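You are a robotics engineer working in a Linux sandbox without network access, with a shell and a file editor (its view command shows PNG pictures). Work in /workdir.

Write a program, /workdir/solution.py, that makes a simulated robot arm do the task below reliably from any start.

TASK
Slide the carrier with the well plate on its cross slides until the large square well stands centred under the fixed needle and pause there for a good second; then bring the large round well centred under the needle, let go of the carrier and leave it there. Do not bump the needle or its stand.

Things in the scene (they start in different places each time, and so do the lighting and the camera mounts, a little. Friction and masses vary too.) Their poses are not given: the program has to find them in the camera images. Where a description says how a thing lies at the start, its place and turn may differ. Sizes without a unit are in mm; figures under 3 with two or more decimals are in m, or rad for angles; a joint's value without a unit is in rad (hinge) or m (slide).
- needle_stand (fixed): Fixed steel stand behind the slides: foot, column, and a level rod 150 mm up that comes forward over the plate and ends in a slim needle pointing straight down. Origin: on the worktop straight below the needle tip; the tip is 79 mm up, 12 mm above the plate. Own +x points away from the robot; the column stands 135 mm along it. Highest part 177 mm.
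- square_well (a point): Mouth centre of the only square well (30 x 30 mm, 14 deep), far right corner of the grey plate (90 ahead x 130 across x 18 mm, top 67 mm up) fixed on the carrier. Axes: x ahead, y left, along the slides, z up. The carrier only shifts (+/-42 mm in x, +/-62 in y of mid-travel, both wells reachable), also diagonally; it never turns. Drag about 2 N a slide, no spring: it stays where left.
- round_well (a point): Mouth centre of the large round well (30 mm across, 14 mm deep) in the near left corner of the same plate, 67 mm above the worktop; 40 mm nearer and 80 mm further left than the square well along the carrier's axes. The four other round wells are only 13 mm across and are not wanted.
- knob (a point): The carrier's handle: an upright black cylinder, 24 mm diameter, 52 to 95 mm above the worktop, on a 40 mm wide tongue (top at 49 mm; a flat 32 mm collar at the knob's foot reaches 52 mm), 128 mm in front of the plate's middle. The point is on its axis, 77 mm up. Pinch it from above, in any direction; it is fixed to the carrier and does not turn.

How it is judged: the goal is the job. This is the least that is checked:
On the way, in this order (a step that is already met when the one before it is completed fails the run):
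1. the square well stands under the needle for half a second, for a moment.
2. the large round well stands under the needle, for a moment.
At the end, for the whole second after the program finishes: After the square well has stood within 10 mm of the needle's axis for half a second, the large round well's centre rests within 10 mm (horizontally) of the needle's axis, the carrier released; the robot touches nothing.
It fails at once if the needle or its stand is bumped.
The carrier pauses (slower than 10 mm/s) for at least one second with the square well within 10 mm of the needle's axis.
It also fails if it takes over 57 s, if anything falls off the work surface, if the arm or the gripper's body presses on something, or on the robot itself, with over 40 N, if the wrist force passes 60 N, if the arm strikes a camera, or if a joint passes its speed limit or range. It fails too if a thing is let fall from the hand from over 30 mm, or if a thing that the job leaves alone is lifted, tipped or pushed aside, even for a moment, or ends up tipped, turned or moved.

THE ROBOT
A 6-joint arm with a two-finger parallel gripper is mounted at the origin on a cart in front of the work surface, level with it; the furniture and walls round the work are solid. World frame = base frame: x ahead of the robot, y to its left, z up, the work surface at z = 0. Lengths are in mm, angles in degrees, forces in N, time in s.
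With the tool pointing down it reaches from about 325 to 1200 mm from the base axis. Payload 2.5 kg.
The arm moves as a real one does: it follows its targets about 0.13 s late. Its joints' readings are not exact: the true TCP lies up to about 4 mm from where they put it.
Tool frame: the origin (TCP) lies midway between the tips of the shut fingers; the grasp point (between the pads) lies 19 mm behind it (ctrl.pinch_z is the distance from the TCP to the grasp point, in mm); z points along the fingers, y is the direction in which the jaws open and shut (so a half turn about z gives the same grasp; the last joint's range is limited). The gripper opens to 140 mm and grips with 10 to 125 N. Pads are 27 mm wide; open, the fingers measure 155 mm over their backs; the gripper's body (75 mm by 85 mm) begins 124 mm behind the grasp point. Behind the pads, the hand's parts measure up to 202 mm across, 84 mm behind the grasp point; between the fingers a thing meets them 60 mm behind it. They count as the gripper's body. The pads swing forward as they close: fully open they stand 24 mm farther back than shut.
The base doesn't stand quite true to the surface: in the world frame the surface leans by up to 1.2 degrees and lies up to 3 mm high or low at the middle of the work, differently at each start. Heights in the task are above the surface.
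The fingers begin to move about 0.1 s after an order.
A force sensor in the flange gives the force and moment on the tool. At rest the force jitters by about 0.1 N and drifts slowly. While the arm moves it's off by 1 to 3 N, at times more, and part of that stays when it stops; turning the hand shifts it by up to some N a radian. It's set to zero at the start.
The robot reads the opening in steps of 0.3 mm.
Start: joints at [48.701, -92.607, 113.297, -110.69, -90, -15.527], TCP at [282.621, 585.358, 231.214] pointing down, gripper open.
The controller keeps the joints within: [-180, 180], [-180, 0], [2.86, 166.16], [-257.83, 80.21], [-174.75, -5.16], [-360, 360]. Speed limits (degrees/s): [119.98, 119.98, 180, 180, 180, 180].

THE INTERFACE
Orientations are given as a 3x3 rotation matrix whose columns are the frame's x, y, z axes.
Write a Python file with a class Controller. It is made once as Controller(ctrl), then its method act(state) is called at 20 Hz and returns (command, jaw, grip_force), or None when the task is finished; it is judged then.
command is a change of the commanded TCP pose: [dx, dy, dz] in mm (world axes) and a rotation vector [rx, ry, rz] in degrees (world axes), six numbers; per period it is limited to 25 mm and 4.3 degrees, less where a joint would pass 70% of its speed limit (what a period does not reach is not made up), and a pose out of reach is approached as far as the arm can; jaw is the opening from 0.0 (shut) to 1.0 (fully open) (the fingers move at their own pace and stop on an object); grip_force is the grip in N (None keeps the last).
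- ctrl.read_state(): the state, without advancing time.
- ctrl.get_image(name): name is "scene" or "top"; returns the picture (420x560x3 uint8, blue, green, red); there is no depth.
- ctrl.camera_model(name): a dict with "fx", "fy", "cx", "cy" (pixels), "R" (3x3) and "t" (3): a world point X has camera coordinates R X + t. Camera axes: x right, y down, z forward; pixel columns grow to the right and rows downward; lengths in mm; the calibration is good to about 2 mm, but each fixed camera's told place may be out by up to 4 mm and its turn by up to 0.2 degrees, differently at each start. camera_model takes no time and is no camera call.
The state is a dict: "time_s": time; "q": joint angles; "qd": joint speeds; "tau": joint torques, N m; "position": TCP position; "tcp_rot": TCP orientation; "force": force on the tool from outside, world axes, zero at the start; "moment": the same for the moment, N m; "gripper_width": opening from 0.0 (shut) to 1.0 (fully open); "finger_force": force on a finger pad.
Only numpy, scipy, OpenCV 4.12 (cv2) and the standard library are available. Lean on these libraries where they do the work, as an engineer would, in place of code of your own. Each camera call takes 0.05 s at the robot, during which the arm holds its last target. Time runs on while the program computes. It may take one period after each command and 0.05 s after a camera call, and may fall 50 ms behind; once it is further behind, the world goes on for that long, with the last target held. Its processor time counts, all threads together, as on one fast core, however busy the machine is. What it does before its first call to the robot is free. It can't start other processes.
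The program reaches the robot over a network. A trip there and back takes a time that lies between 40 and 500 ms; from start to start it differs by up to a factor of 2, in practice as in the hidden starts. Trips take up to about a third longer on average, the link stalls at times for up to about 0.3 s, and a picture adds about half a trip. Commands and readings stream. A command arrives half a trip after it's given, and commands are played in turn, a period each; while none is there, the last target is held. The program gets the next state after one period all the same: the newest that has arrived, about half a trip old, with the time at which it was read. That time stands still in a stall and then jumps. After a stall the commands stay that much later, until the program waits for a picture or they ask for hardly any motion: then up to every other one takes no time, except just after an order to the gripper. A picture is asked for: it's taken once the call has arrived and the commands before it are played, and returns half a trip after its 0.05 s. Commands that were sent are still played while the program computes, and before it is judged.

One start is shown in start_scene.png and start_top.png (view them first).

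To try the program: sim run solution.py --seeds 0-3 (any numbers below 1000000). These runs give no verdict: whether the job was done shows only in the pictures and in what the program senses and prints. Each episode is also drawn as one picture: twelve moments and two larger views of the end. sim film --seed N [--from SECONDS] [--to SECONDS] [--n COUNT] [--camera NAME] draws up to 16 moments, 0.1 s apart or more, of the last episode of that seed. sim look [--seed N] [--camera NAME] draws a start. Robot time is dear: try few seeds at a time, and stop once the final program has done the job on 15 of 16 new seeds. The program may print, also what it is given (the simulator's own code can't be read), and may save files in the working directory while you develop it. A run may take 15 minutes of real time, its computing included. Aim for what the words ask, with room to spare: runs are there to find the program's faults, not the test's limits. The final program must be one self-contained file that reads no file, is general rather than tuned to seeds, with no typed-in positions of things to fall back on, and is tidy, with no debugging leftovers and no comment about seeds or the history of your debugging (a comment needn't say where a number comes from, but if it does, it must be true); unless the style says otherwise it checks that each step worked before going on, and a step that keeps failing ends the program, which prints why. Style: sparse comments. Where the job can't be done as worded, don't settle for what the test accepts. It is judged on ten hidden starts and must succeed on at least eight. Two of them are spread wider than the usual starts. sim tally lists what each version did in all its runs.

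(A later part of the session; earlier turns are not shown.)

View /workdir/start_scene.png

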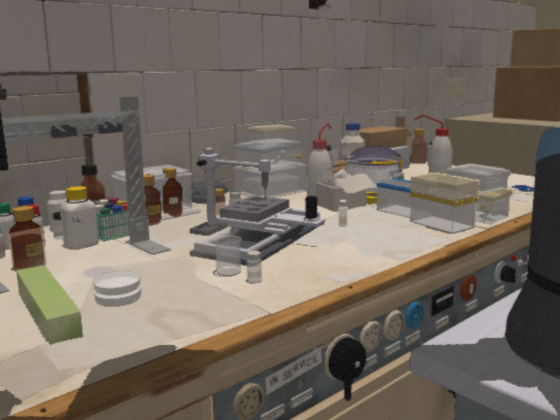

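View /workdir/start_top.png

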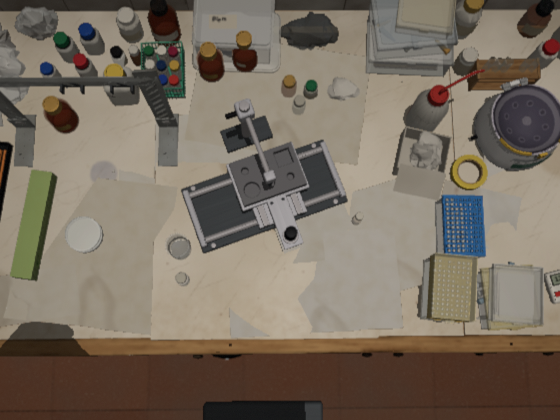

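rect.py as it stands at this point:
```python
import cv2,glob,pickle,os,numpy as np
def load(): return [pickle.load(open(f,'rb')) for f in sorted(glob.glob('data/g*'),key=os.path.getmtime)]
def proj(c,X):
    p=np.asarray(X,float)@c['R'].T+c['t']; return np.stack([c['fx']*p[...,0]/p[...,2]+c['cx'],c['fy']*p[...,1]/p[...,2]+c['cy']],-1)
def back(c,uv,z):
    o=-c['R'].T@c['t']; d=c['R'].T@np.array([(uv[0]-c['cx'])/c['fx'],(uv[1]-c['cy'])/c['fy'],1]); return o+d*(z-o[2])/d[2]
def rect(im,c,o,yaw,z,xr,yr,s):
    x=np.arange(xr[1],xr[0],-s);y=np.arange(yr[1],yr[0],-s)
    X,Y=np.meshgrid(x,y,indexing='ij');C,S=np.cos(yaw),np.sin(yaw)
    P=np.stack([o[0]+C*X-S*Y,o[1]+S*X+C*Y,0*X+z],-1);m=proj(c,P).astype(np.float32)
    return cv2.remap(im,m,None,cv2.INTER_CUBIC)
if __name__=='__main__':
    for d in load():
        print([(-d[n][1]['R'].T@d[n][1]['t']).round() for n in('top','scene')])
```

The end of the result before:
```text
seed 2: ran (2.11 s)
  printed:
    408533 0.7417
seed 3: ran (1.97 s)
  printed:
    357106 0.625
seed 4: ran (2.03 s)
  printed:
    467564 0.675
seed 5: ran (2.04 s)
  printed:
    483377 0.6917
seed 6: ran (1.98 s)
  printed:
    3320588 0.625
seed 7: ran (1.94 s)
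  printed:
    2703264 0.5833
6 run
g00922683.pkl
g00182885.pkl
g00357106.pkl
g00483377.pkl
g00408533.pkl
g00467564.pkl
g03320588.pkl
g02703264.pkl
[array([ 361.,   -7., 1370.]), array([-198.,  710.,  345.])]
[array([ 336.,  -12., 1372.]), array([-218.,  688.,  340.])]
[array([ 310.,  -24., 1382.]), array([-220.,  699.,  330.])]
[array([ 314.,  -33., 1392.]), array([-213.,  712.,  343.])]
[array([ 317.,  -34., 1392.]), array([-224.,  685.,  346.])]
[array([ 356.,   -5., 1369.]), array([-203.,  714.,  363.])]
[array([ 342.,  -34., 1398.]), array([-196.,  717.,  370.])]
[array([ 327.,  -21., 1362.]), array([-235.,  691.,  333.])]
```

```bash
cd /workdir; i=0; for n in 00182885 00922683 00408533 00357106 00467564 00483377 03320588 02703264; do mv data/g$n.pkl data/g_$i.pkl; i=$((i+1)); done; sed -i 's/,key=os.path.getmtime//' rect.py
cat > m1.py <<'E'
from rect import *
D=load();o=[]
for k,uv,yaw in((0,(294.2,218.6),-8.3),(1,(160+505/3.27-.35,70+(1130-720)/3.27-.35),9)):
    im,c=D[k]['top'];im=((im.astype(float)+D[k]['top2'])/2*1.3).clip(0,255).astype(np.uint8)
    p=back(c,uv,67);print(p)
    r=rect(im,c,p,np.radians(yaw),67,(-170,230),(-170,190),0.4)
    for x in range(-160,230,20): cv2.putText(r,str(x),(8,int((230-x)/.4)+4),0,.4,(0,0,255));cv2.line(r,(0,int((230-x)/.4)),(7,int((230-x)/.4)),(0,0,255))
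    for x,y in((45,65),(45,-65),(-45,65),(-45,-65),(20,-40),(-20,40),(0,0),(-128,0)): cv2.circle(r,(int((190-y)/.4),int((230-x)/.4)),2,(0,0,255),-1)
    o.append(r)
cv2.imwrite('v.png',np.hstack(o))
E
python3 m1.py
```

View /workdir/v.png

```text
[560.68366498 -41.81257352  67.        ]
[573.74735409 -99.11496209  67.        ]
```

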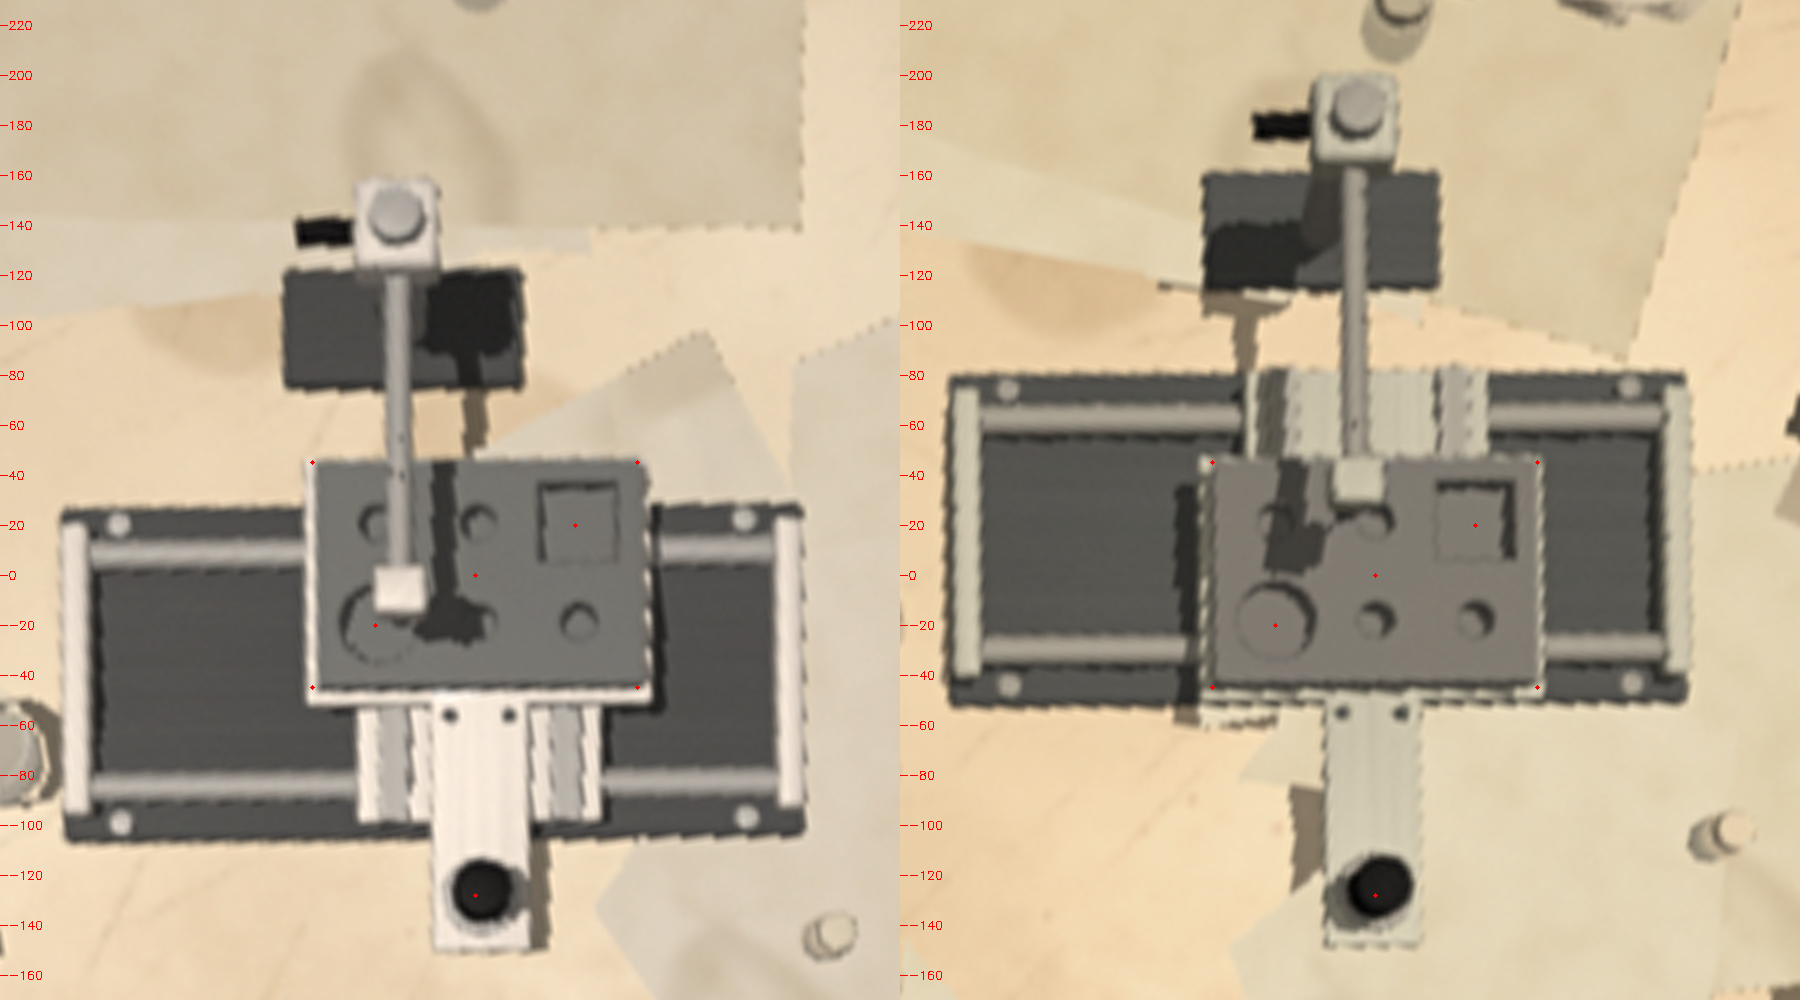

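```bash
cd /workdir; cat > vis.py <<'E'
import cv2
import numpy as np
from scipy.ndimage import map_coordinates
from scipy.optimize import least_squares
from scipy.spatial import ConvexHull
from scipy.spatial.transform import Rotation

# Carrier frame: on the worktop below the plate's middle. Stand frame: below the needle.
SQUARE_WELL = np.array([20.0, -40.0, 67.0])
ROUND_WELL = np.array([-20.0, 40.0, 67.0])
KNOB = np.array([-128.0, 0.0, 77.0])

DARK, LIGHT, UNUSED = 1, -1, 0


def box(x, half_x, half_y, z0, z1, y=0.0):
    return np.array([(x + i * half_x, y + j * half_y, z)
                     for i in (-1, 1) for j in (-1, 1) for z in (z0, z1)], float)


def cylinder(start, end, radius, end_radius=None):
    start, end = np.array(start, float), np.array(end, float)
    angle = np.linspace(0, 2 * np.pi, 20, endpoint=False)
    ring = np.c_[np.cos(angle), np.sin(angle)] @ np.linalg.svd((end - start)[None])[2][1:]
    return np.vstack([start + radius * ring, end + (end_radius or radius) * ring])


def turn(yaw):
    return Rotation.from_euler("z", yaw, degrees=True).as_matrix()


class View:
    def __init__(self, image, model):
        self.grey = cv2.cvtColor(image, cv2.COLOR_BGR2GRAY).astype(np.float32)
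        self.R, self.t = np.array(model["R"]), np.array(model["t"])
        self.focal = np.array([model["fx"], model["fy"]])
        self.centre = np.array([model["cx"], model["cy"]])
        self.eye = -self.R.T @ self.t

    def project(self, points, error=(0.0, 0.0)):
        p = points @ self.R.T + self.t
        return (p[..., :2] + error) / p[..., 2:] * self.focal + self.centre

    def sample(self, pixels):
        return map_coordinates(self.grey, [pixels[..., 1], pixels[..., 0]], order=1, mode="nearest")


def patch(x0, x1, y0, y1, z, shade, nx, ny):
    return [(x, y, z, shade) for x in np.linspace(x0, x1, nx) for y in np.linspace(y0, y1, ny)]


CARRIER_LOOK = np.array(
    patch(-133, -123, -5, 5, 95, 0.1, 4, 4)
    + patch(-105, -62, -13, 13, 49, 1.0, 6, 4)
    + patch(-149, -112, -16, 16, 49, 1.0, 2, 2)
    + patch(-39, 39, -59, 59, 67, 0.5, 5, 8))
STAND_LOOK = np.array(
    patch(118, 152, 26, 45, 10, 0.2, 4, 3) + patch(118, 152, -45, -26, 10, 0.2, 4, 3)
    + patch(118, 152, -56, 56, 0, 1.0, 4, 2)
    + patch(103, 168, 38, 46, 0, 1.0, 2, 2) + patch(103, 168, -46, -38, 0, 1.0, 2, 2)
    + patch(20, 110, 0, 0, 155, 0.8, 10, 1)
    + patch(-5, 5, -5, 5, 160, 1.0, 2, 2))


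def search(view, look, low, high, yaws, step=2.0):
    """Pose (x, y, yaw) at which the picture correlates best with a pattern of shaded points."""
    margin = int(np.hypot(look[:, 0], look[:, 1]).max() / step) + 2
    size = np.ceil((np.array(high) - low) / step).astype(int)
    grid = (np.moveaxis(np.indices(size + 2 * margin), 0, -1) - margin) * step + low
    levels = {z: view.sample(view.project(np.dstack([grid, np.full(grid.shape[:2], z)])))
              for z in set(look[:, 2])}
    shades = look[:, 3] - look[:, 3].mean()
    shades = (shades / np.linalg.norm(shades)).astype(np.float32)
    best = (-1.0, None)
    for yaw in yaws:
        cells = np.rint(look[:, :2] @ turn(yaw)[:2, :2].T / step).astype(int) + margin
        seen = np.stack([levels[z][i:i + size[0], j:j + size[1]] for (i, j), z in zip(cells, look[:, 2])])
        score = np.tensordot(shades, seen, 1) / np.sqrt(len(look) * (seen.var(0) + 50.0))
        cell = np.unravel_index(score.argmax(), score.shape)
        if score[cell] > best[0]:
            best = (score[cell], np.r_[np.array(cell) * step + low, yaw])
    return best
E
cat > t1.py <<'E'
from vis import *
from rect import load
import time,pickle
R=[]
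for d in load():
    v=View(*d['top']);t=time.process_time()
    s,c=search(v,CARRIER_LOOK,(380,-350),(900,350),range(-60,61,4),3.0)
    s2,n=search(v,STAND_LOOK,c[:2]-110,c[:2]+110,c[2]+np.arange(-20,21,2))
    print(round(s,2),c,round(s2,2),n,time.process_time()-t);R.append((c,n))
pickle.dump(R,open('coarse.pkl','wb'))
E
python3 t1.py
cat > m2.py <<'E'
from vis import *
from rect import load
import pickle
o=[]
for d,(c,n) in list(zip(load(),pickle.load(open('coarse.pkl','rb'))))[1:8:2]:
    v=View(*d['scene']);s=.25
    X,Z=np.meshgrid(np.arange(180,-40,-s),np.arange(190,-10,-s))
    P=np.stack([X,0*X,Z],-1)@turn(n[2]).T+[n[0],n[1],0]
    r=cv2.remap(cv2.convertScaleAbs(d['scene'][0],alpha=1.4),v.project(P).astype(np.float32),None,cv2.INTER_CUBIC)
    for z in range(0,190,10): cv2.putText(r,'-%d'%z,(800,int((190-z)/s)+4),0,.4,(0,0,255))
    o.append(r)
cv2.imwrite('v.png',np.vstack([np.hstack(o[:2]),np.hstack(o[2:])]))
E
python3 m2.py
```

View /workdir/v.png

```text
0.98 [563. -44.  -8.] 0.97 [543. -10.  -8.] 0.9944383489999999
0.96 [ 578. -101.    8.] 0.92 [592. -89.  14.] 1.1270376669999997
0.96 [ 590. -101.   -8.] 0.97 [582. -57.  -8.] 1.1427776480000005
0.96 [614. -41.  24.] 0.98 [622. -39.  22.] 0.9390312789999999
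0.96 [572. -38.  -8.] 0.97 [566. -38.  -4.] 0.955892146
0.94 [629. -68. -20.] 0.95 [601. -10. -22.] 0.9727500880000006
0.94 [575. -50. -12.] 0.96 [611. -38. -10.] 0.7484839450000011
0.97 [614.  10. -20.] 0.96 [610.  24. -18.] 0.763976607
```

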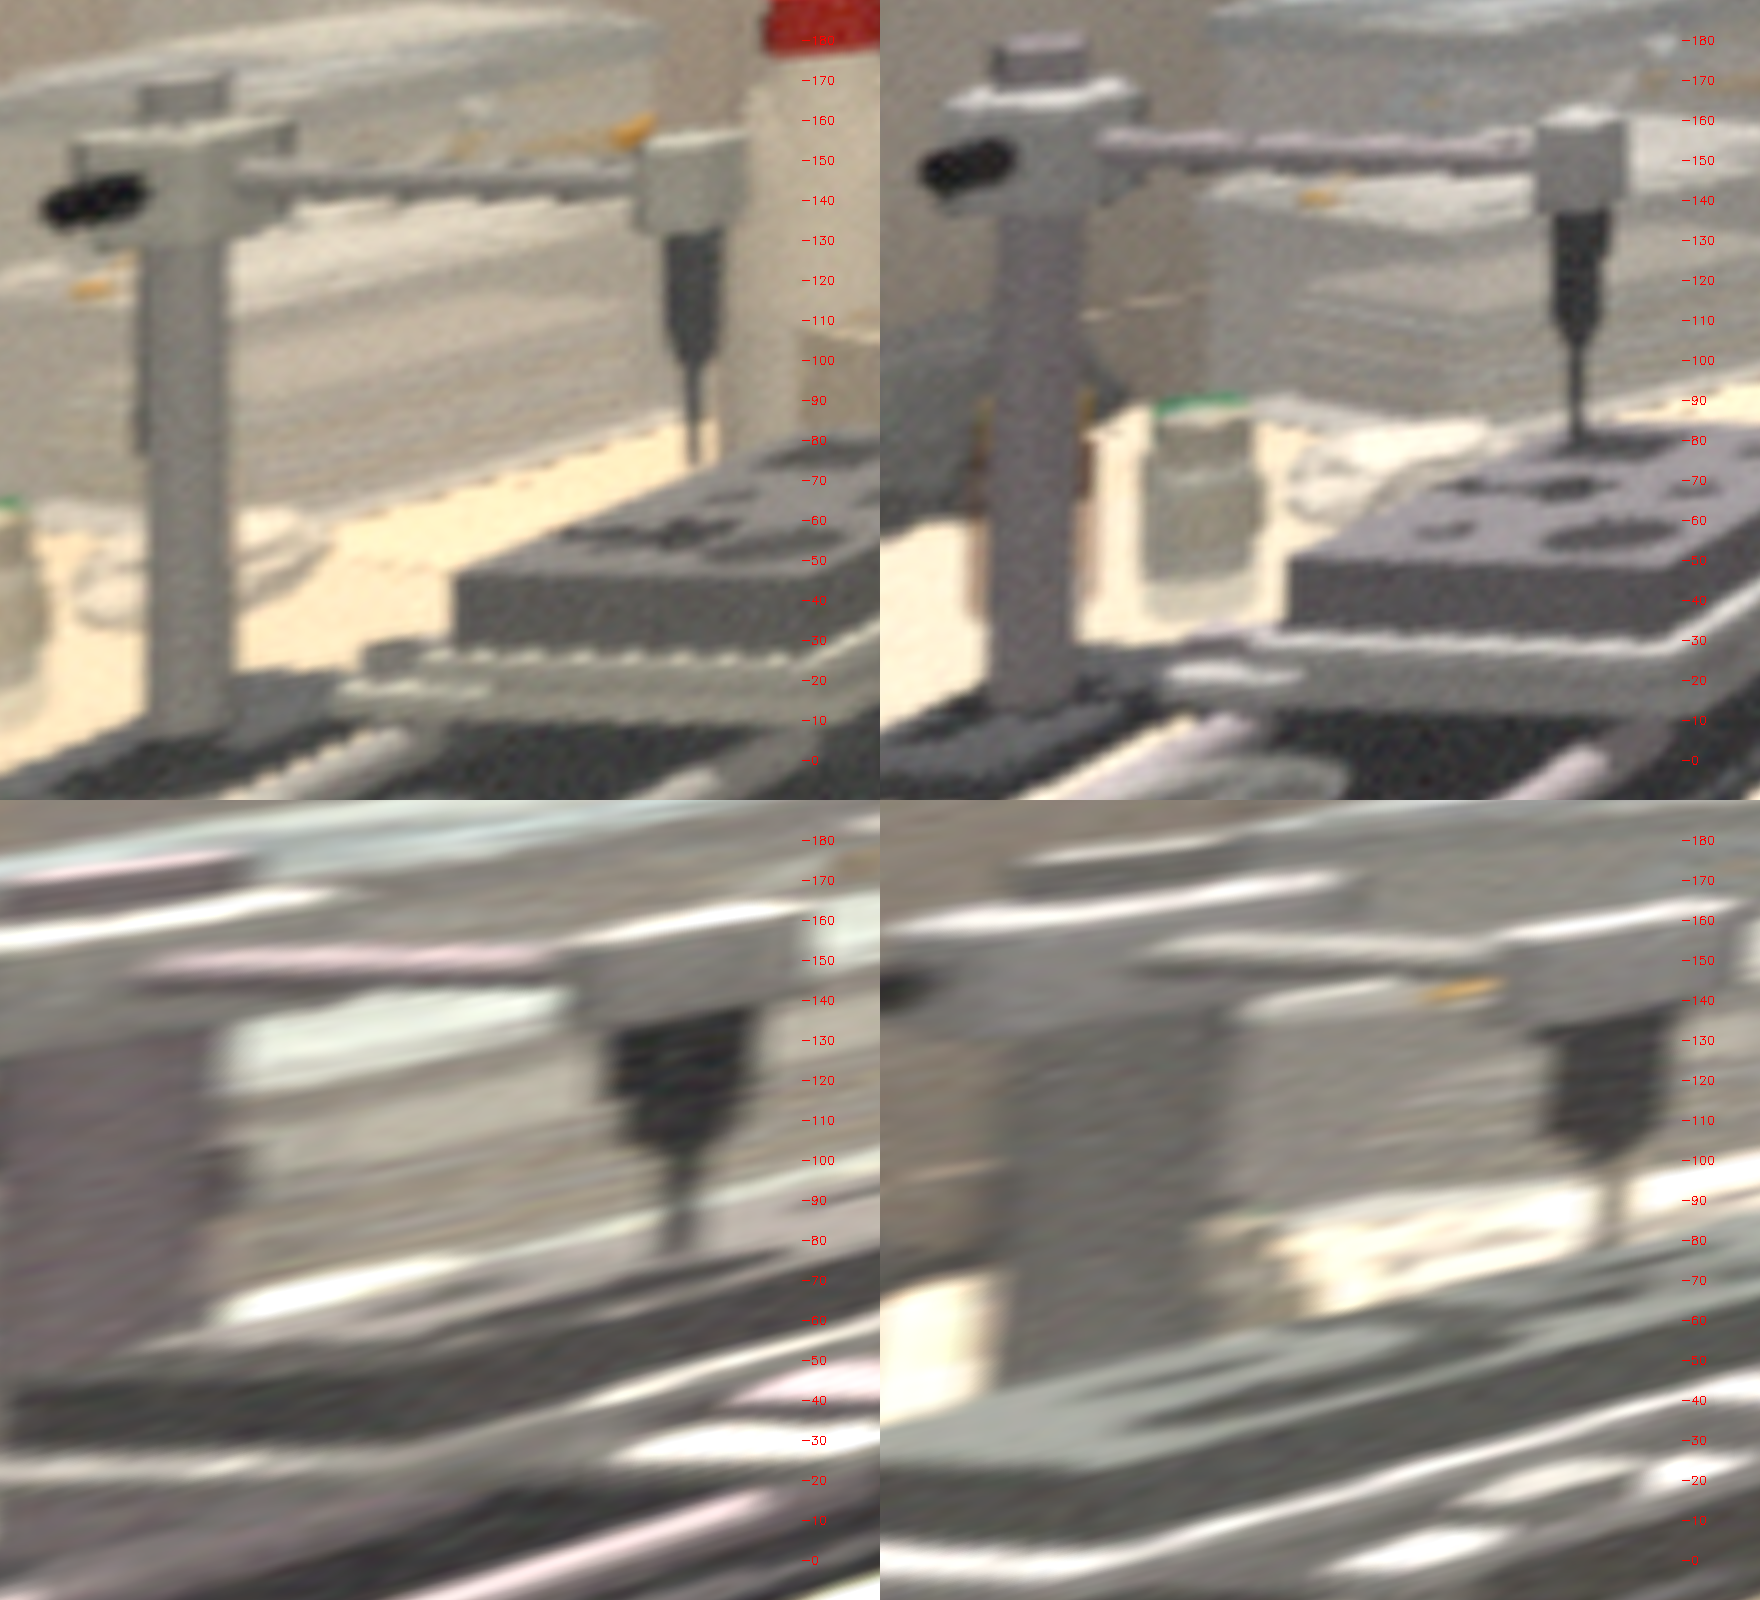

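```bash
cd /workdir; cat >> vis.py <<'E'


# Convex parts: body, corners, and how the outline contrasts in the top and the scene picture.
PARTS = {
    "plate": ("carrier", box(0, 45, 65, 49, 67), DARK, DARK),
    "tongue": ("carrier", box(-99, 54, 20, 43, 49), UNUSED, UNUSED),
    "knob": ("carrier", cylinder((-128, 0, 52), (-128, 0, 95), 12), DARK, DARK),
    "foot": ("stand", box(135, 25, 50, 0, 10), DARK, DARK),
    "column": ("stand", cylinder((135, 0, 10), (135, 0, 177), 11), UNUSED, UNUSED),
    "clamp": ("stand", box(135, 16, 16, 136, 164), UNUSED, UNUSED),
    "screw": ("stand", cylinder((135, 16, 150), (135, 38, 150), 5), DARK, DARK),
    "rod": ("stand", cylinder((9, 0, 150), (119, 0, 150), 5), LIGHT, UNUSED),
    "head": ("stand", box(0, 9, 9, 136, 160), LIGHT, UNUSED),
    "holder": ("stand", cylinder((0, 0, 136), (0, 0, 105), 7, 5.5), UNUSED, DARK),
}

# Layout vector: carrier and stand (x, y, yaw), worktop lean and height, each camera's sideways error.
POSE = {"carrier": slice(0, 3), "stand": slice(3, 6)}
LEAN, HEIGHT = slice(6, 8), 8
CAMERA_ERROR = {"top": slice(9, 11), "scene": slice(11, 13)}
SPREAD = np.array([np.inf] * 6 + [0.6, 0.6, 2.0] + [3.5] * 4)


def to_world(layout, body, points):
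    x, y, yaw = layout[POSE[body]]
    pivot = np.r_[layout[POSE["stand"]][:2], 0.0]
    lean = Rotation.from_rotvec(np.r_[layout[LEAN], 0.0], degrees=True).as_matrix()
    return (points @ turn(yaw).T + [x, y, 0.0] - pivot) @ lean.T + pivot + [0.0, 0.0, layout[HEIGHT]]


def hidden(points, eye, solid):
    """Which points a convex solid hides from the eye."""
    planes = ConvexHull(solid).equations
    gap = points @ planes[:, :3].T + planes[:, 3] - 1.5
    rate = (eye - points) @ planes[:, :3].T
    crossing = -gap / (rate + 1e-9)
    enter = np.where(rate < 0, crossing, 0.0).max(1)
    leave = np.where(rate >= 0, crossing, 1.0).min(1)
    return enter < leave


def outline(view, corners, pixels):
    """Points a pixel apart along a convex part's outline, and the outward normals in the picture."""
    hull = ConvexHull(pixels).vertices
    hull = np.r_[hull, hull[0]]
    sides = np.diff(pixels[hull], axis=0)
    lengths = np.linalg.norm(sides, axis=1)
    run = np.r_[0.0, lengths.cumsum()]
    at = np.arange(0.5, run[-1], 1.0)
    points = np.column_stack([np.interp(at, run, c) for c in corners[hull].T])
    normals = sides[:, ::-1] * [1, -1] / lengths[:, None]
    return points, normals[np.searchsorted(run, at) - 1]


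def match_edges(views, layout, reach, blockers=()):
    """For each part and camera: outline points, their normals, the edges found, and the number sought."""
    solids = {name: to_world(layout, part[0], part[1]) for name, part in PARTS.items()}
    offsets = np.arange(-reach, reach + 0.01, 0.125)
    matches = {}
    for name, (body, corners, *contrasts) in PARTS.items():
        for camera, contrast in zip(CAMERA_ERROR, contrasts):
            if contrast == UNUSED or camera not in views:
                continue
            view, error = views[camera], layout[CAMERA_ERROR[camera]]
            points, normals = outline(view, corners, view.project(solids[name], error))
            world = to_world(layout, body, points)
            others = [s for n, s in solids.items() if n != name] + list(blockers)
            visible = ~np.any([hidden(world, view.eye, s) for s in others], axis=0)
            lines = view.project(world, error)[:, None] + offsets[:, None] * normals[:, None]
            rise = contrast * gaussian_filter1d(view.sample(lines), 4, order=1, mode="nearest") * 8
            peak = (rise * (1 - 0.5 * (offsets / reach) ** 2)).argmax(1)
            rows = np.arange(len(peak))
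            good = visible & (rise[rows, peak] > 6)
            matches[name, camera] = (points[good], normals[good], lines[rows, peak][good], visible.sum())
    return matches


def edge_errors(views, layout, matches):
    errors = {}
    for (name, camera), (points, normals, found, _) in matches.items():
        pixels = views[camera].project(to_world(layout, PARTS[name][0], points), layout[CAMERA_ERROR[camera]])
        errors[name, camera] = ((found - pixels) * normals).sum(1)
    return errors


def refine(views, layout, free, reaches, blockers=()):
    layout = layout.copy()

    def residuals(values):
        layout[free] = values
        errors = np.concatenate(list(edge_errors(views, layout, matches).values()))
        return np.r_[errors * weights, layout / SPREAD]

    for reach in reaches:
        matches = match_edges(views, layout, reach, blockers)
        for _ in range(2):
            errors = np.concatenate(list(edge_errors(views, layout, matches).values()))
            weights = 1 / (1 + (errors / (0.3 * reach)) ** 2)
            layout[free] = least_squares(residuals, layout[free], max_nfev=2).x
    errors = edge_errors(views, layout, matches)
    return layout, errors, matches
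E
sed -i 's/import map_coordinates/import gaussian_filter1d, map_coordinates/' vis.py
cat > t2.py <<'E'
from vis import *
from rect import load
import time,pickle
np.set_printoptions(precision=2,suppress=True,linewidth=200)
def draw(views,imgs,L,M,S=5):
    o=[]
    for cam in views:
        v=views[cam];c=v.project(to_world(L,'stand',np.array([0,0,80.]))).astype(int);x0,y0=c-[80,95] if cam=='top' else c-[90,95]
        w=160 if cam=='top' else 190
        r=cv2.resize(cv2.convertScaleAbs(imgs[cam],alpha=1.3)[y0:y0+200,x0:x0+w],None,fx=S,fy=S,interpolation=cv2.INTER_CUBIC)
        for (n,k),(p,_,f,_) in M.items():
            if k!=cam: continue
            for q,col in((v.project(to_world(L,PARTS[n][0],p),L[CAMERA_ERROR[cam]]),(0,0,255)),(f,(0,255,0))):
                for u in q: cv2.circle(r,tuple(((u-[x0,y0]+.5)*S).astype(int).tolist()),1,col,-1)
        o.append(r)
    return np.hstack(o)
if __name__=='__main__':
  o=[];R=[]
  for d,(c,n) in zip(load(),pickle.load(open('coarse.pkl','rb'))):
    V={k:View(*d[k]) for k in CAMERA_ERROR};t=time.process_time()
    L=np.r_[c,n,np.zeros(7)]
    L,_,_=refine({'top':V['top']},L,slice(0,6),(7,5,4,3))
    L,_,_=refine({'scene':V['scene']},L,slice(11,13),(9,7,4))
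    L,E,M=refine(V,L,slice(0,13),(3,2.5,2.5))
    print(L,round(time.process_time()-t,2));print('   ',{k[0]+k[1][0]:'%d/%d %.2f'%((abs(e)<.8).sum(),M[k][3],np.median(e)) for k,e in E.items()})
    o.append(draw(V,{k:d[k][0] for k in V},L,M));R.append(L)
  cv2.imwrite('v.png',np.vstack([o[1],o[6]]));pickle.dump(R,open('fine.pkl','wb'))
E
OMP_NUM_THREADS=1 OPENBLAS_NUM_THREADS=1 python3 t2.py
```

View /workdir/v.png

```text
[561.45 -47.97  -7.73 543.56 -14.66  -7.95   0.58   0.     0.35  -5.16  -0.34   3.54   1.37] 0.31
    {'platet': '176/201 0.01', 'plates': '115/143 -0.23', 'knobt': '44/44 -0.14', 'knobs': '68/76 -0.50', 'foott': '122/122 -0.13', 'foots': '72/84 -0.25', 'screwt': '27/27 0.01', 'screws': '23/23 0.13', 'rodt': '64/114 -0.66', 'headt': '31/44 -0.16', 'holders': '32/35 -0.51'}
[ 579.25 -101.62    9.53  596.2   -86.2    10.08    0.56    0.81   -2.02   -4.03    4.67    0.03    2.54] 0.31
    {'platet': '152/195 0.13', 'plates': '117/152 -0.23', 'knobt': '39/46 -0.26', 'knobs': '66/71 -0.38', 'foott': '104/121 -0.37', 'foots': '65/92 -0.43', 'screwt': '28/28 0.03', 'screws': '19/19 -0.17', 'rodt': '57/113 -0.46', 'headt': '13/45 -1.29', 'holders': '32/33 -0.12'}
[ 591.74 -101.73   -7.15  585.61  -59.45   -7.57    0.97   -0.37   -2.57   -2.14    1.      1.26    5.06] 0.32
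    {'platet': '153/197 -0.00', 'plates': '136/138 -0.13', 'knobt': '43/44 -0.37', 'knobs': '62/71 -0.54', 'foott': '111/119 -0.24', 'foots': '42/100 -0.99', 'screwt': '27/27 0.00', 'screws': '22/22 0.13', 'rodt': '54/110 -0.73', 'headt': '29/44 -0.28', 'holders': '31/34 -0.25'}
[625.44 -46.18  21.72 631.44 -40.23  22.     0.4   -1.1   -2.3   -1.5    5.1   -1.28  -2.02] 0.32
    {'platet': '168/197 -0.12', 'plates': '130/148 -0.11', 'knobt': '45/45 -0.35', 'knobs': '61/69 -0.41', 'foott': '103/119 -0.29', 'foots': '73/90 -0.24', 'screwt': '28/28 0.01', 'screws': '19/19 0.31', 'rodt': '59/110 -0.64', 'headt': '14/45 -1.08', 'holders': '32/33 -0.14'}
[573.93 -35.01  -5.11 568.92 -38.13  -5.5    0.03   0.56  -0.53  -1.6    4.64  -1.46  -3.43] 0.31
    {'platet': '183/201 -0.00', 'plates': '126/149 -0.17', 'knobt': '44/44 -0.15', 'knobs': '62/74 -0.26', 'foott': '117/123 -0.25', 'foots': '55/67 -0.26', 'screwt': '27/27 0.10', 'screws': '23/23 0.23', 'rodt': '55/114 -0.86', 'headt': '30/45 -0.09', 'holders': '32/34 -0.36'}
[632.86 -67.89 -21.36 604.42  -8.07 -22.09   1.15  -0.01  -2.    -0.57   4.79  -1.92  -1.26] 0.3
    {'platet': '162/195 -0.11', 'plates': '93/131 -0.36', 'knobt': '45/45 -0.37', 'knobs': '59/71 -0.47', 'foott': '80/86 -0.23', 'foots': '33/86 -0.01', 'screwt': '26/26 -0.02', 'screws': '23/23 0.11', 'rodt': '68/110 -0.72', 'headt': '29/44 -0.36', 'holders': '27/34 -0.24'}
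[578.7  -52.26  -9.93 612.83 -42.85 -10.23   0.12   0.44   0.24  -3.01   4.75  -1.3   -1.95] 0.29
    {'platet': '174/194 0.11', 'plates': '113/140 -0.11', 'knobt': '43/43 -0.13', 'knobs': '63/74 -0.27', 'foott': '112/120 -0.25', 'foots': '61/70 -0.27', 'screwt': '26/26 0.02', 'screws': '23/23 0.11', 'rodt': '51/110 -0.94', 'headt': '24/44 -0.55', 'holders': '30/32 -0.12'}
[615.64   9.29 -19.58 613.02  26.14 -19.55   1.02  -0.58  -0.89  -3.12   1.08   1.76   0.98] 0.3
    {'platet': '182/201 0.01', 'plates': '126/144 -0.21', 'knobt': '44/46 -0.37', 'knobs': '68/76 -0.23', 'foott': '116/122 -0.35', 'foots': '19/71 -0.15', 'screwt': '27/27 0.02', 'screws': '24/24 0.12', 'rodt': '49/113 -0.96', 'headt': '21/46 -0.81', 'holders': '26/34 -0.46'}
```

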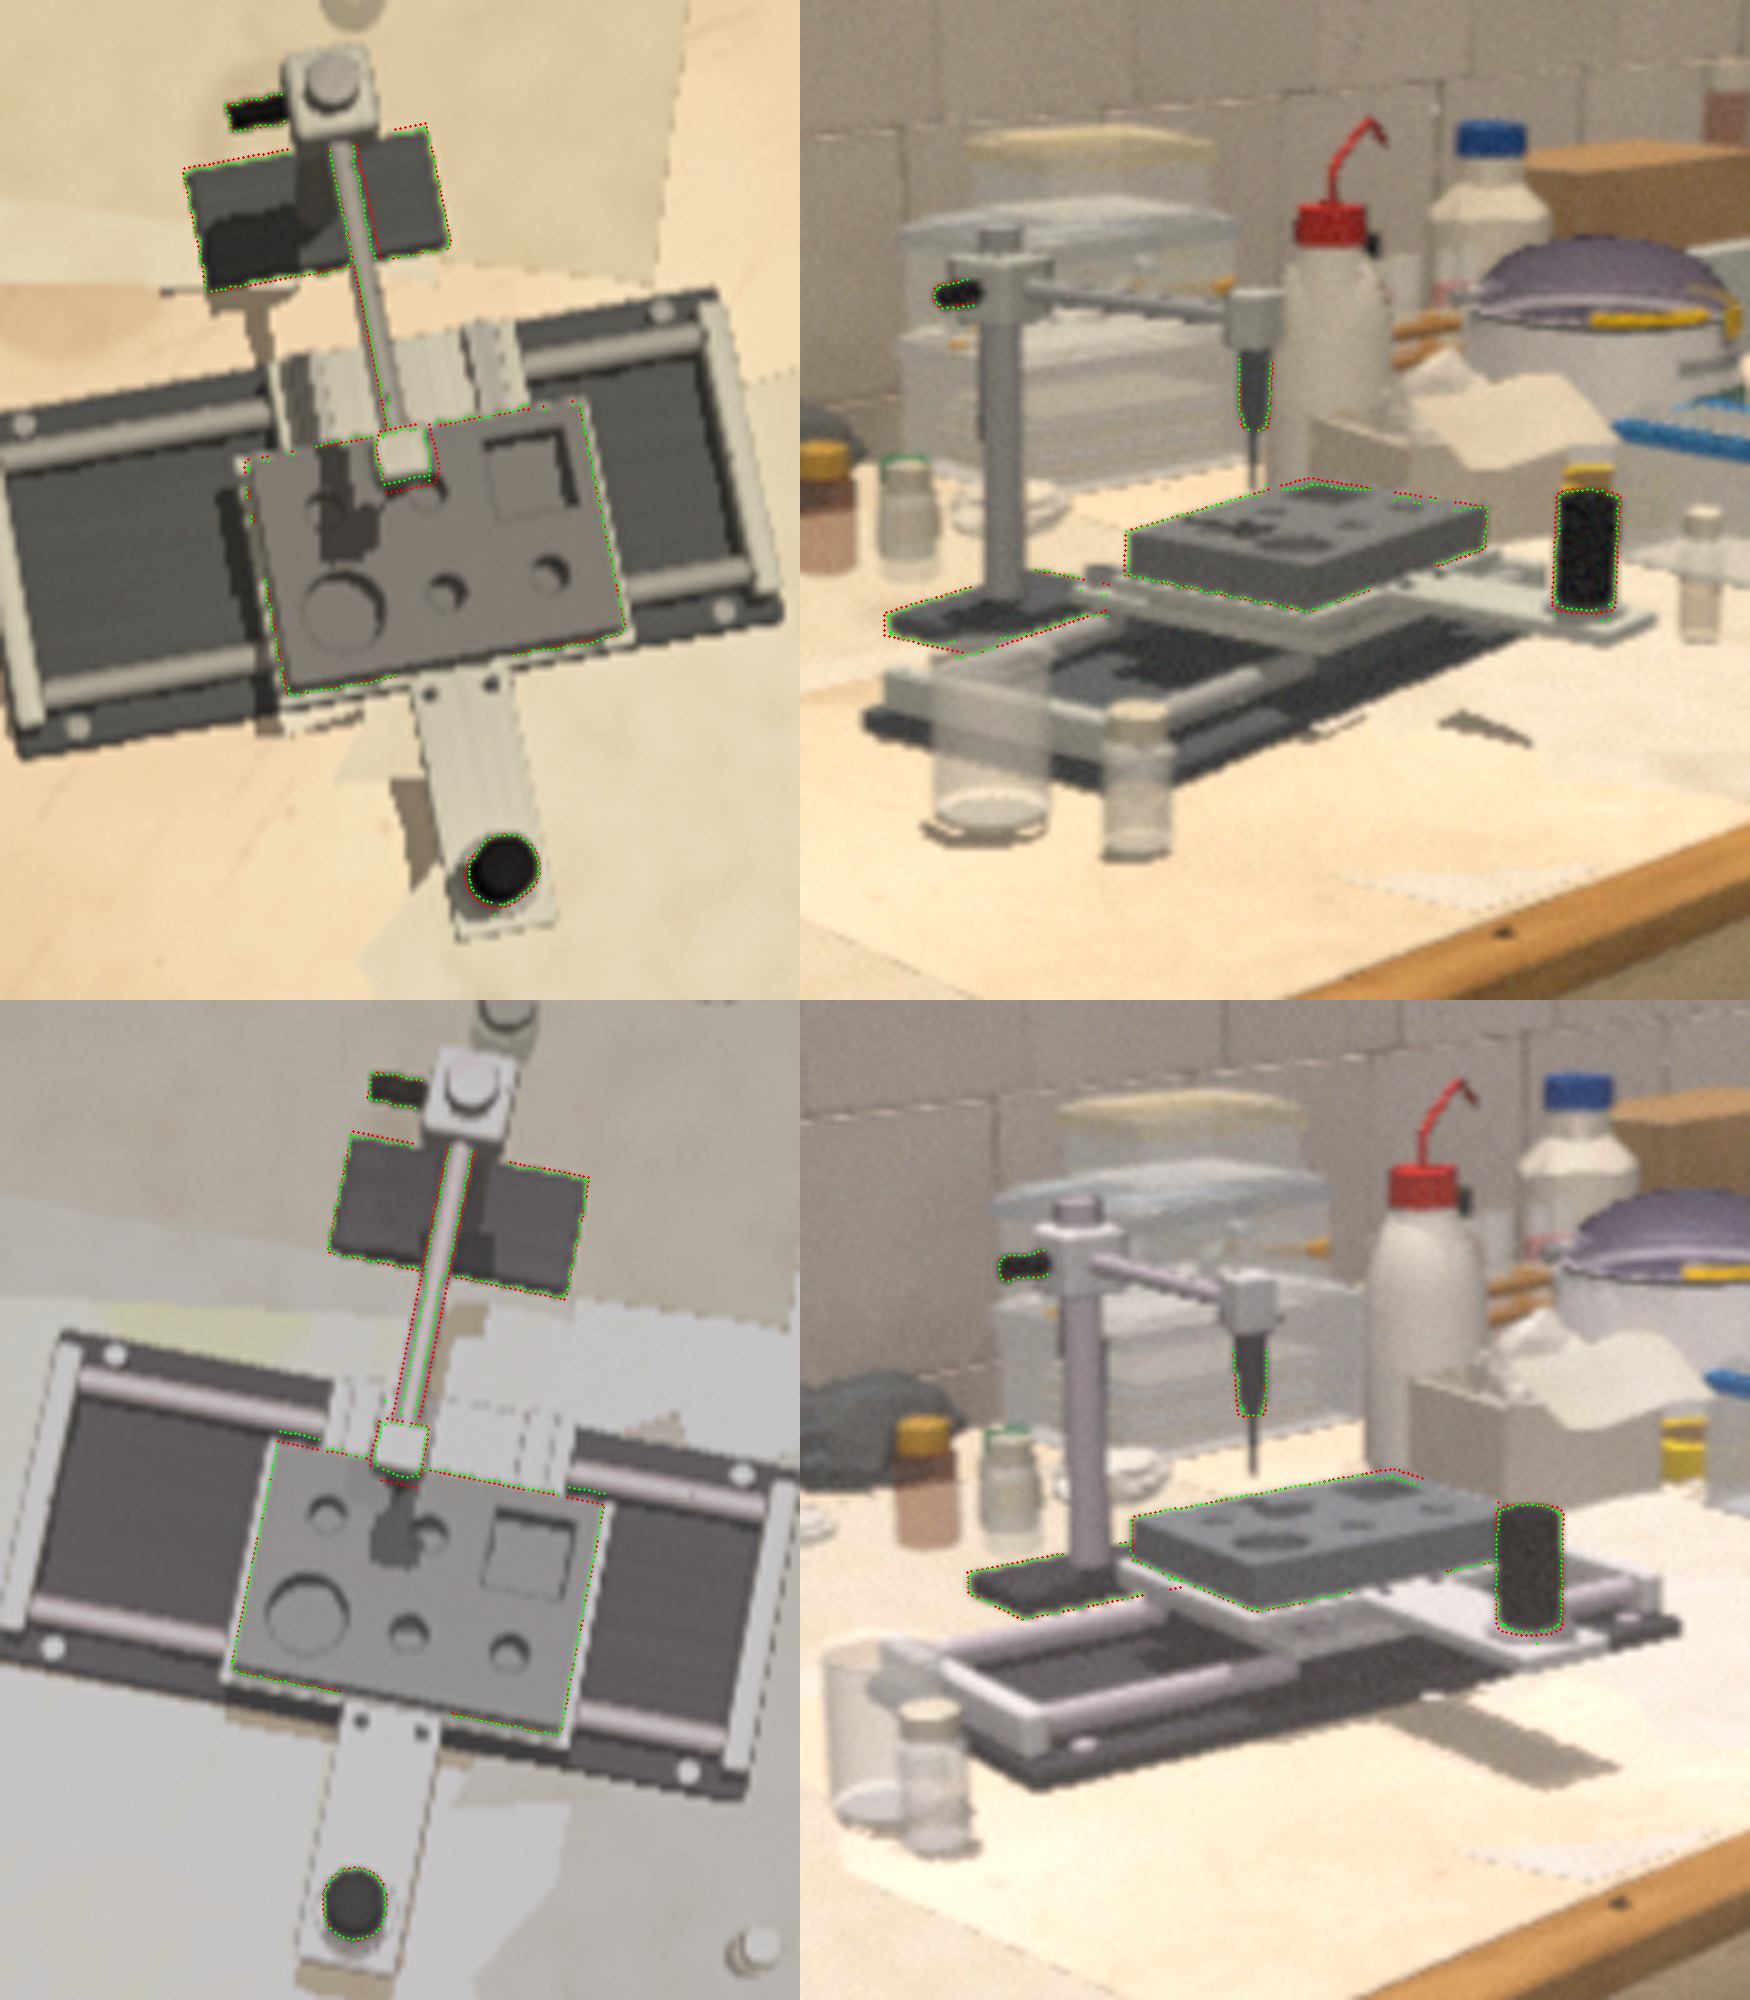

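```bash
cd /workdir; python3 - <<'E'
s=open('vis.py').read()
s=s.replace('''150), 5), LIGHT, UNUSED),
    "head": ("stand", box(0, 9, 9, 136, 160), LIGHT, UNUSED),''','''150), 5), UNUSED, UNUSED),
    "head": ("stand", box(0, 9, 9, 136, 157), UNUSED, UNUSED),
    "head top": ("stand", box(0, 9, 9, 159, 160), LIGHT, UNUSED),''')
s=s.replace('''    "tongue": ("carrier", box(-99, 54, 20, 43, 49), UNUSED, UNUSED),\n''','')
open('vis.py','w').write(s)
E
cat > t3.py <<'E'
from vis import *
from rect import load
import pickle
np.set_printoptions(precision=2,suppress=True,linewidth=200)
D=load();Ls=np.array(pickle.load(open('fine.pkl','rb')));Vs=[{k:View(*d[k]) for k in CAMERA_ERROR} for d in D]
Ms=[match_edges(V,L,2.5) for V,L in zip(Vs,Ls)]
names=['foot','screw','head top','holder']
def f(p):
    L=p[:104].reshape(8,13);q=p[104:128].reshape(4,6);r=[q.ravel()/2]
    for V,l,M in zip(Vs,L,Ms):
        M2={}
        for k,(P,n,fo,c) in M.items():
            if k[0] in names:
                a=q[names.index(k[0])].copy();C=PARTS[k[0]][1];mid=(C.max(0)+C.min(0))/2;h=np.ptp(C,axis=0)/2
                if k[0] in('head top','holder'): a[:2]=0
                if k[0]=='foot': a[1]=0;a[2]=a[5]
                if k[0]=='screw': a[0]=0
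                P=P+a[:3]+(P-mid)/h*a[3:]
            M2[k]=(P,n,fo+n*p[128],c)
        r+=[np.concatenate(list(edge_errors(V,l,M2).values())),l/SPREAD*.5]
    return np.concatenate(r)
s=least_squares(f,np.r_[Ls.ravel(),np.zeros(25)],loss='cauchy',f_scale=.5,max_nfev=25)
print(s.x[:104].reshape(8,13));print(s.x[104:128].reshape(4,6),s.x[128])
E
export OMP_NUM_THREADS=1 OPENBLAS_NUM_THREADS=1; python3 t2.py; python3 t3.py
```

```text
[561.41 -47.77  -7.73 543.63 -14.43  -8.04   0.68   0.05   0.28  -5.09  -0.35   3.55   1.23] 0.27
    {'platet': '198/223 0.00', 'plates': '134/163 -0.13', 'knobt': '44/44 -0.13', 'knobs': '66/76 -0.49', 'foott': '121/121 -0.14', 'foots': '73/84 -0.25', 'screwt': '27/27 0.03', 'screws': '23/23 0.13', 'head topt': '38/41 -0.12', 'holders': '32/35 -0.49'}
[ 579.94 -102.88    9.52  596.25  -85.32    9.2     0.39    0.75   -1.86   -5.15    5.38    0.29    2.88] 0.25
    {'platet': '174/218 0.24', 'plates': '132/166 -0.23', 'knobt': '39/46 -0.25', 'knobs': '64/71 -0.37', 'foott': '104/121 -0.37', 'foots': '68/92 -0.40', 'screwt': '28/28 -0.01', 'screws': '19/19 -0.05', 'head topt': '35/40 -0.31', 'holders': '31/33 -0.12'}
[ 591.6  -101.47   -7.14  585.57  -59.2    -7.64    1.05   -0.31   -2.71   -1.97    0.85    1.33    4.83] 0.26
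    {'platet': '175/219 0.00', 'plates': '153/157 -0.11', 'knobt': '43/45 -0.37', 'knobs': '61/71 -0.51', 'foott': '112/121 -0.25', 'foots': '43/100 -1.00', 'screwt': '27/27 0.00', 'screws': '22/22 0.13', 'head topt': '36/39 -0.24', 'holders': '31/34 -0.27'}
[625.26 -46.14  21.71 630.31 -38.71  21.21   0.44  -1.06  -2.22  -1.51   5.02  -1.26  -1.98] 0.27
    {'platet': '190/219 -0.00', 'plates': '141/159 -0.12', 'knobt': '45/45 -0.34', 'knobs': '61/69 -0.38', 'foott': '113/120 -0.37', 'foots': '73/90 -0.17', 'screwt': '28/28 0.02', 'screws': '19/19 0.15', 'head topt': '30/39 -0.39', 'holders': '31/33 -0.15'}
[573.87 -35.04  -5.1  568.99 -38.28  -5.5    0.04   0.63  -0.47  -1.68   4.77  -1.51  -3.47] 0.26
    {'platet': '206/224 0.00', 'plates': '142/168 -0.16', 'knobt': '44/44 -0.15', 'knobs': '64/74 -0.37', 'foott': '117/123 -0.25', 'foots': '55/67 -0.26', 'screwt': '28/28 0.13', 'screws': '23/23 0.22', 'head topt': '38/41 -0.07', 'holders': '32/34 -0.31'}
[632.72 -67.28 -21.28 604.11  -8.52 -21.73   1.35   0.11  -2.06  -0.18   4.76  -2.12  -1.68] 0.26
    {'platet': '184/217 -0.12', 'plates': '114/150 -0.24', 'knobt': '44/45 -0.38', 'knobs': '57/71 -0.43', 'foott': '79/86 -0.24', 'foots': '33/87 0.04', 'screwt': '26/26 0.00', 'screws': '23/23 0.02', 'head topt': '38/39 -0.22', 'holders': '31/34 -0.25'}
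[578.61 -52.09  -9.9  613.12 -43.33 -10.01   0.2    0.47   0.06  -2.96   4.9   -1.38  -2.08] 0.25
    {'platet': '194/214 0.12', 'plates': '128/159 -0.11', 'knobt': '43/43 -0.13', 'knobs': '64/74 -0.26', 'foott': '111/120 -0.25', 'foots': '62/70 -0.28', 'screwt': '26/26 0.13', 'screws': '23/23 0.10', 'head topt': '34/39 -0.32', 'holders': '30/32 -0.11'}
[615.38   9.5  -19.58 612.56  26.25 -19.55   1.1   -0.61  -0.57  -3.01   0.92   1.66   1.2 ] 0.28
    {'platet': '205/224 0.01', 'plates': '144/164 -0.15', 'knobt': '45/46 -0.38', 'knobs': '69/76 -0.23', 'foott': '110/121 -0.36', 'foots': '21/76 -0.13', 'screwt': '27/27 0.04', 'screws': '24/24 0.13', 'head topt': '35/40 -0.11', 'holders': '28/34 -0.50'}
[[ 559.97  -49.79   -7.73  541.48  -16.32   -8.06    0.75   -0.03    9.62   -7.29   -0.33    0.99   10.65]
 [ 582.48 -106.26    9.59  598.53  -88.43    9.15    0.41    0.79    1.03   -8.5     8.6    -0.29    6.82]
 [ 591.24 -102.55   -7.11  584.82  -60.44   -7.61    1.02   -0.47    1.51   -3.35    1.26   -0.05    9.15]
 [ 624.88  -44.76   21.71  629.89  -37.34   21.28    0.36   -1.24   -1.21   -0.02    4.87   -0.67   -1.16]
 [ 574.13  -34.26   -5.05  568.76  -37.53   -5.41   -0.08    0.65    3.98   -0.83    5.69   -0.94    0.7 ]
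 [ 635.47  -67.9   -21.2   607.06   -9.61  -21.54    1.22   -0.07    0.24   -0.66    7.92   -0.69    1.42]
 [ 579.94  -51.47   -9.83  613.42  -42.66   -9.94    0.17    0.47    6.9    -2.42    7.28   -0.24    4.66]
 [ 615.01    7.23  -19.56  611.69   23.93  -19.45    0.99   -0.72    6.95   -4.93    2.12   -0.12    8.85]]
[[-0.34 -0.   -0.   -0.76 -0.09  0.24]
 [ 0.    0.05 -0.02  0.37  0.04  0.69]
 [ 0.    0.    0.94 -0.44  0.16 -0.37]
 [ 0.    0.   -0.35  0.16 -0.65 -0.29]] 0.18508209885221594
```

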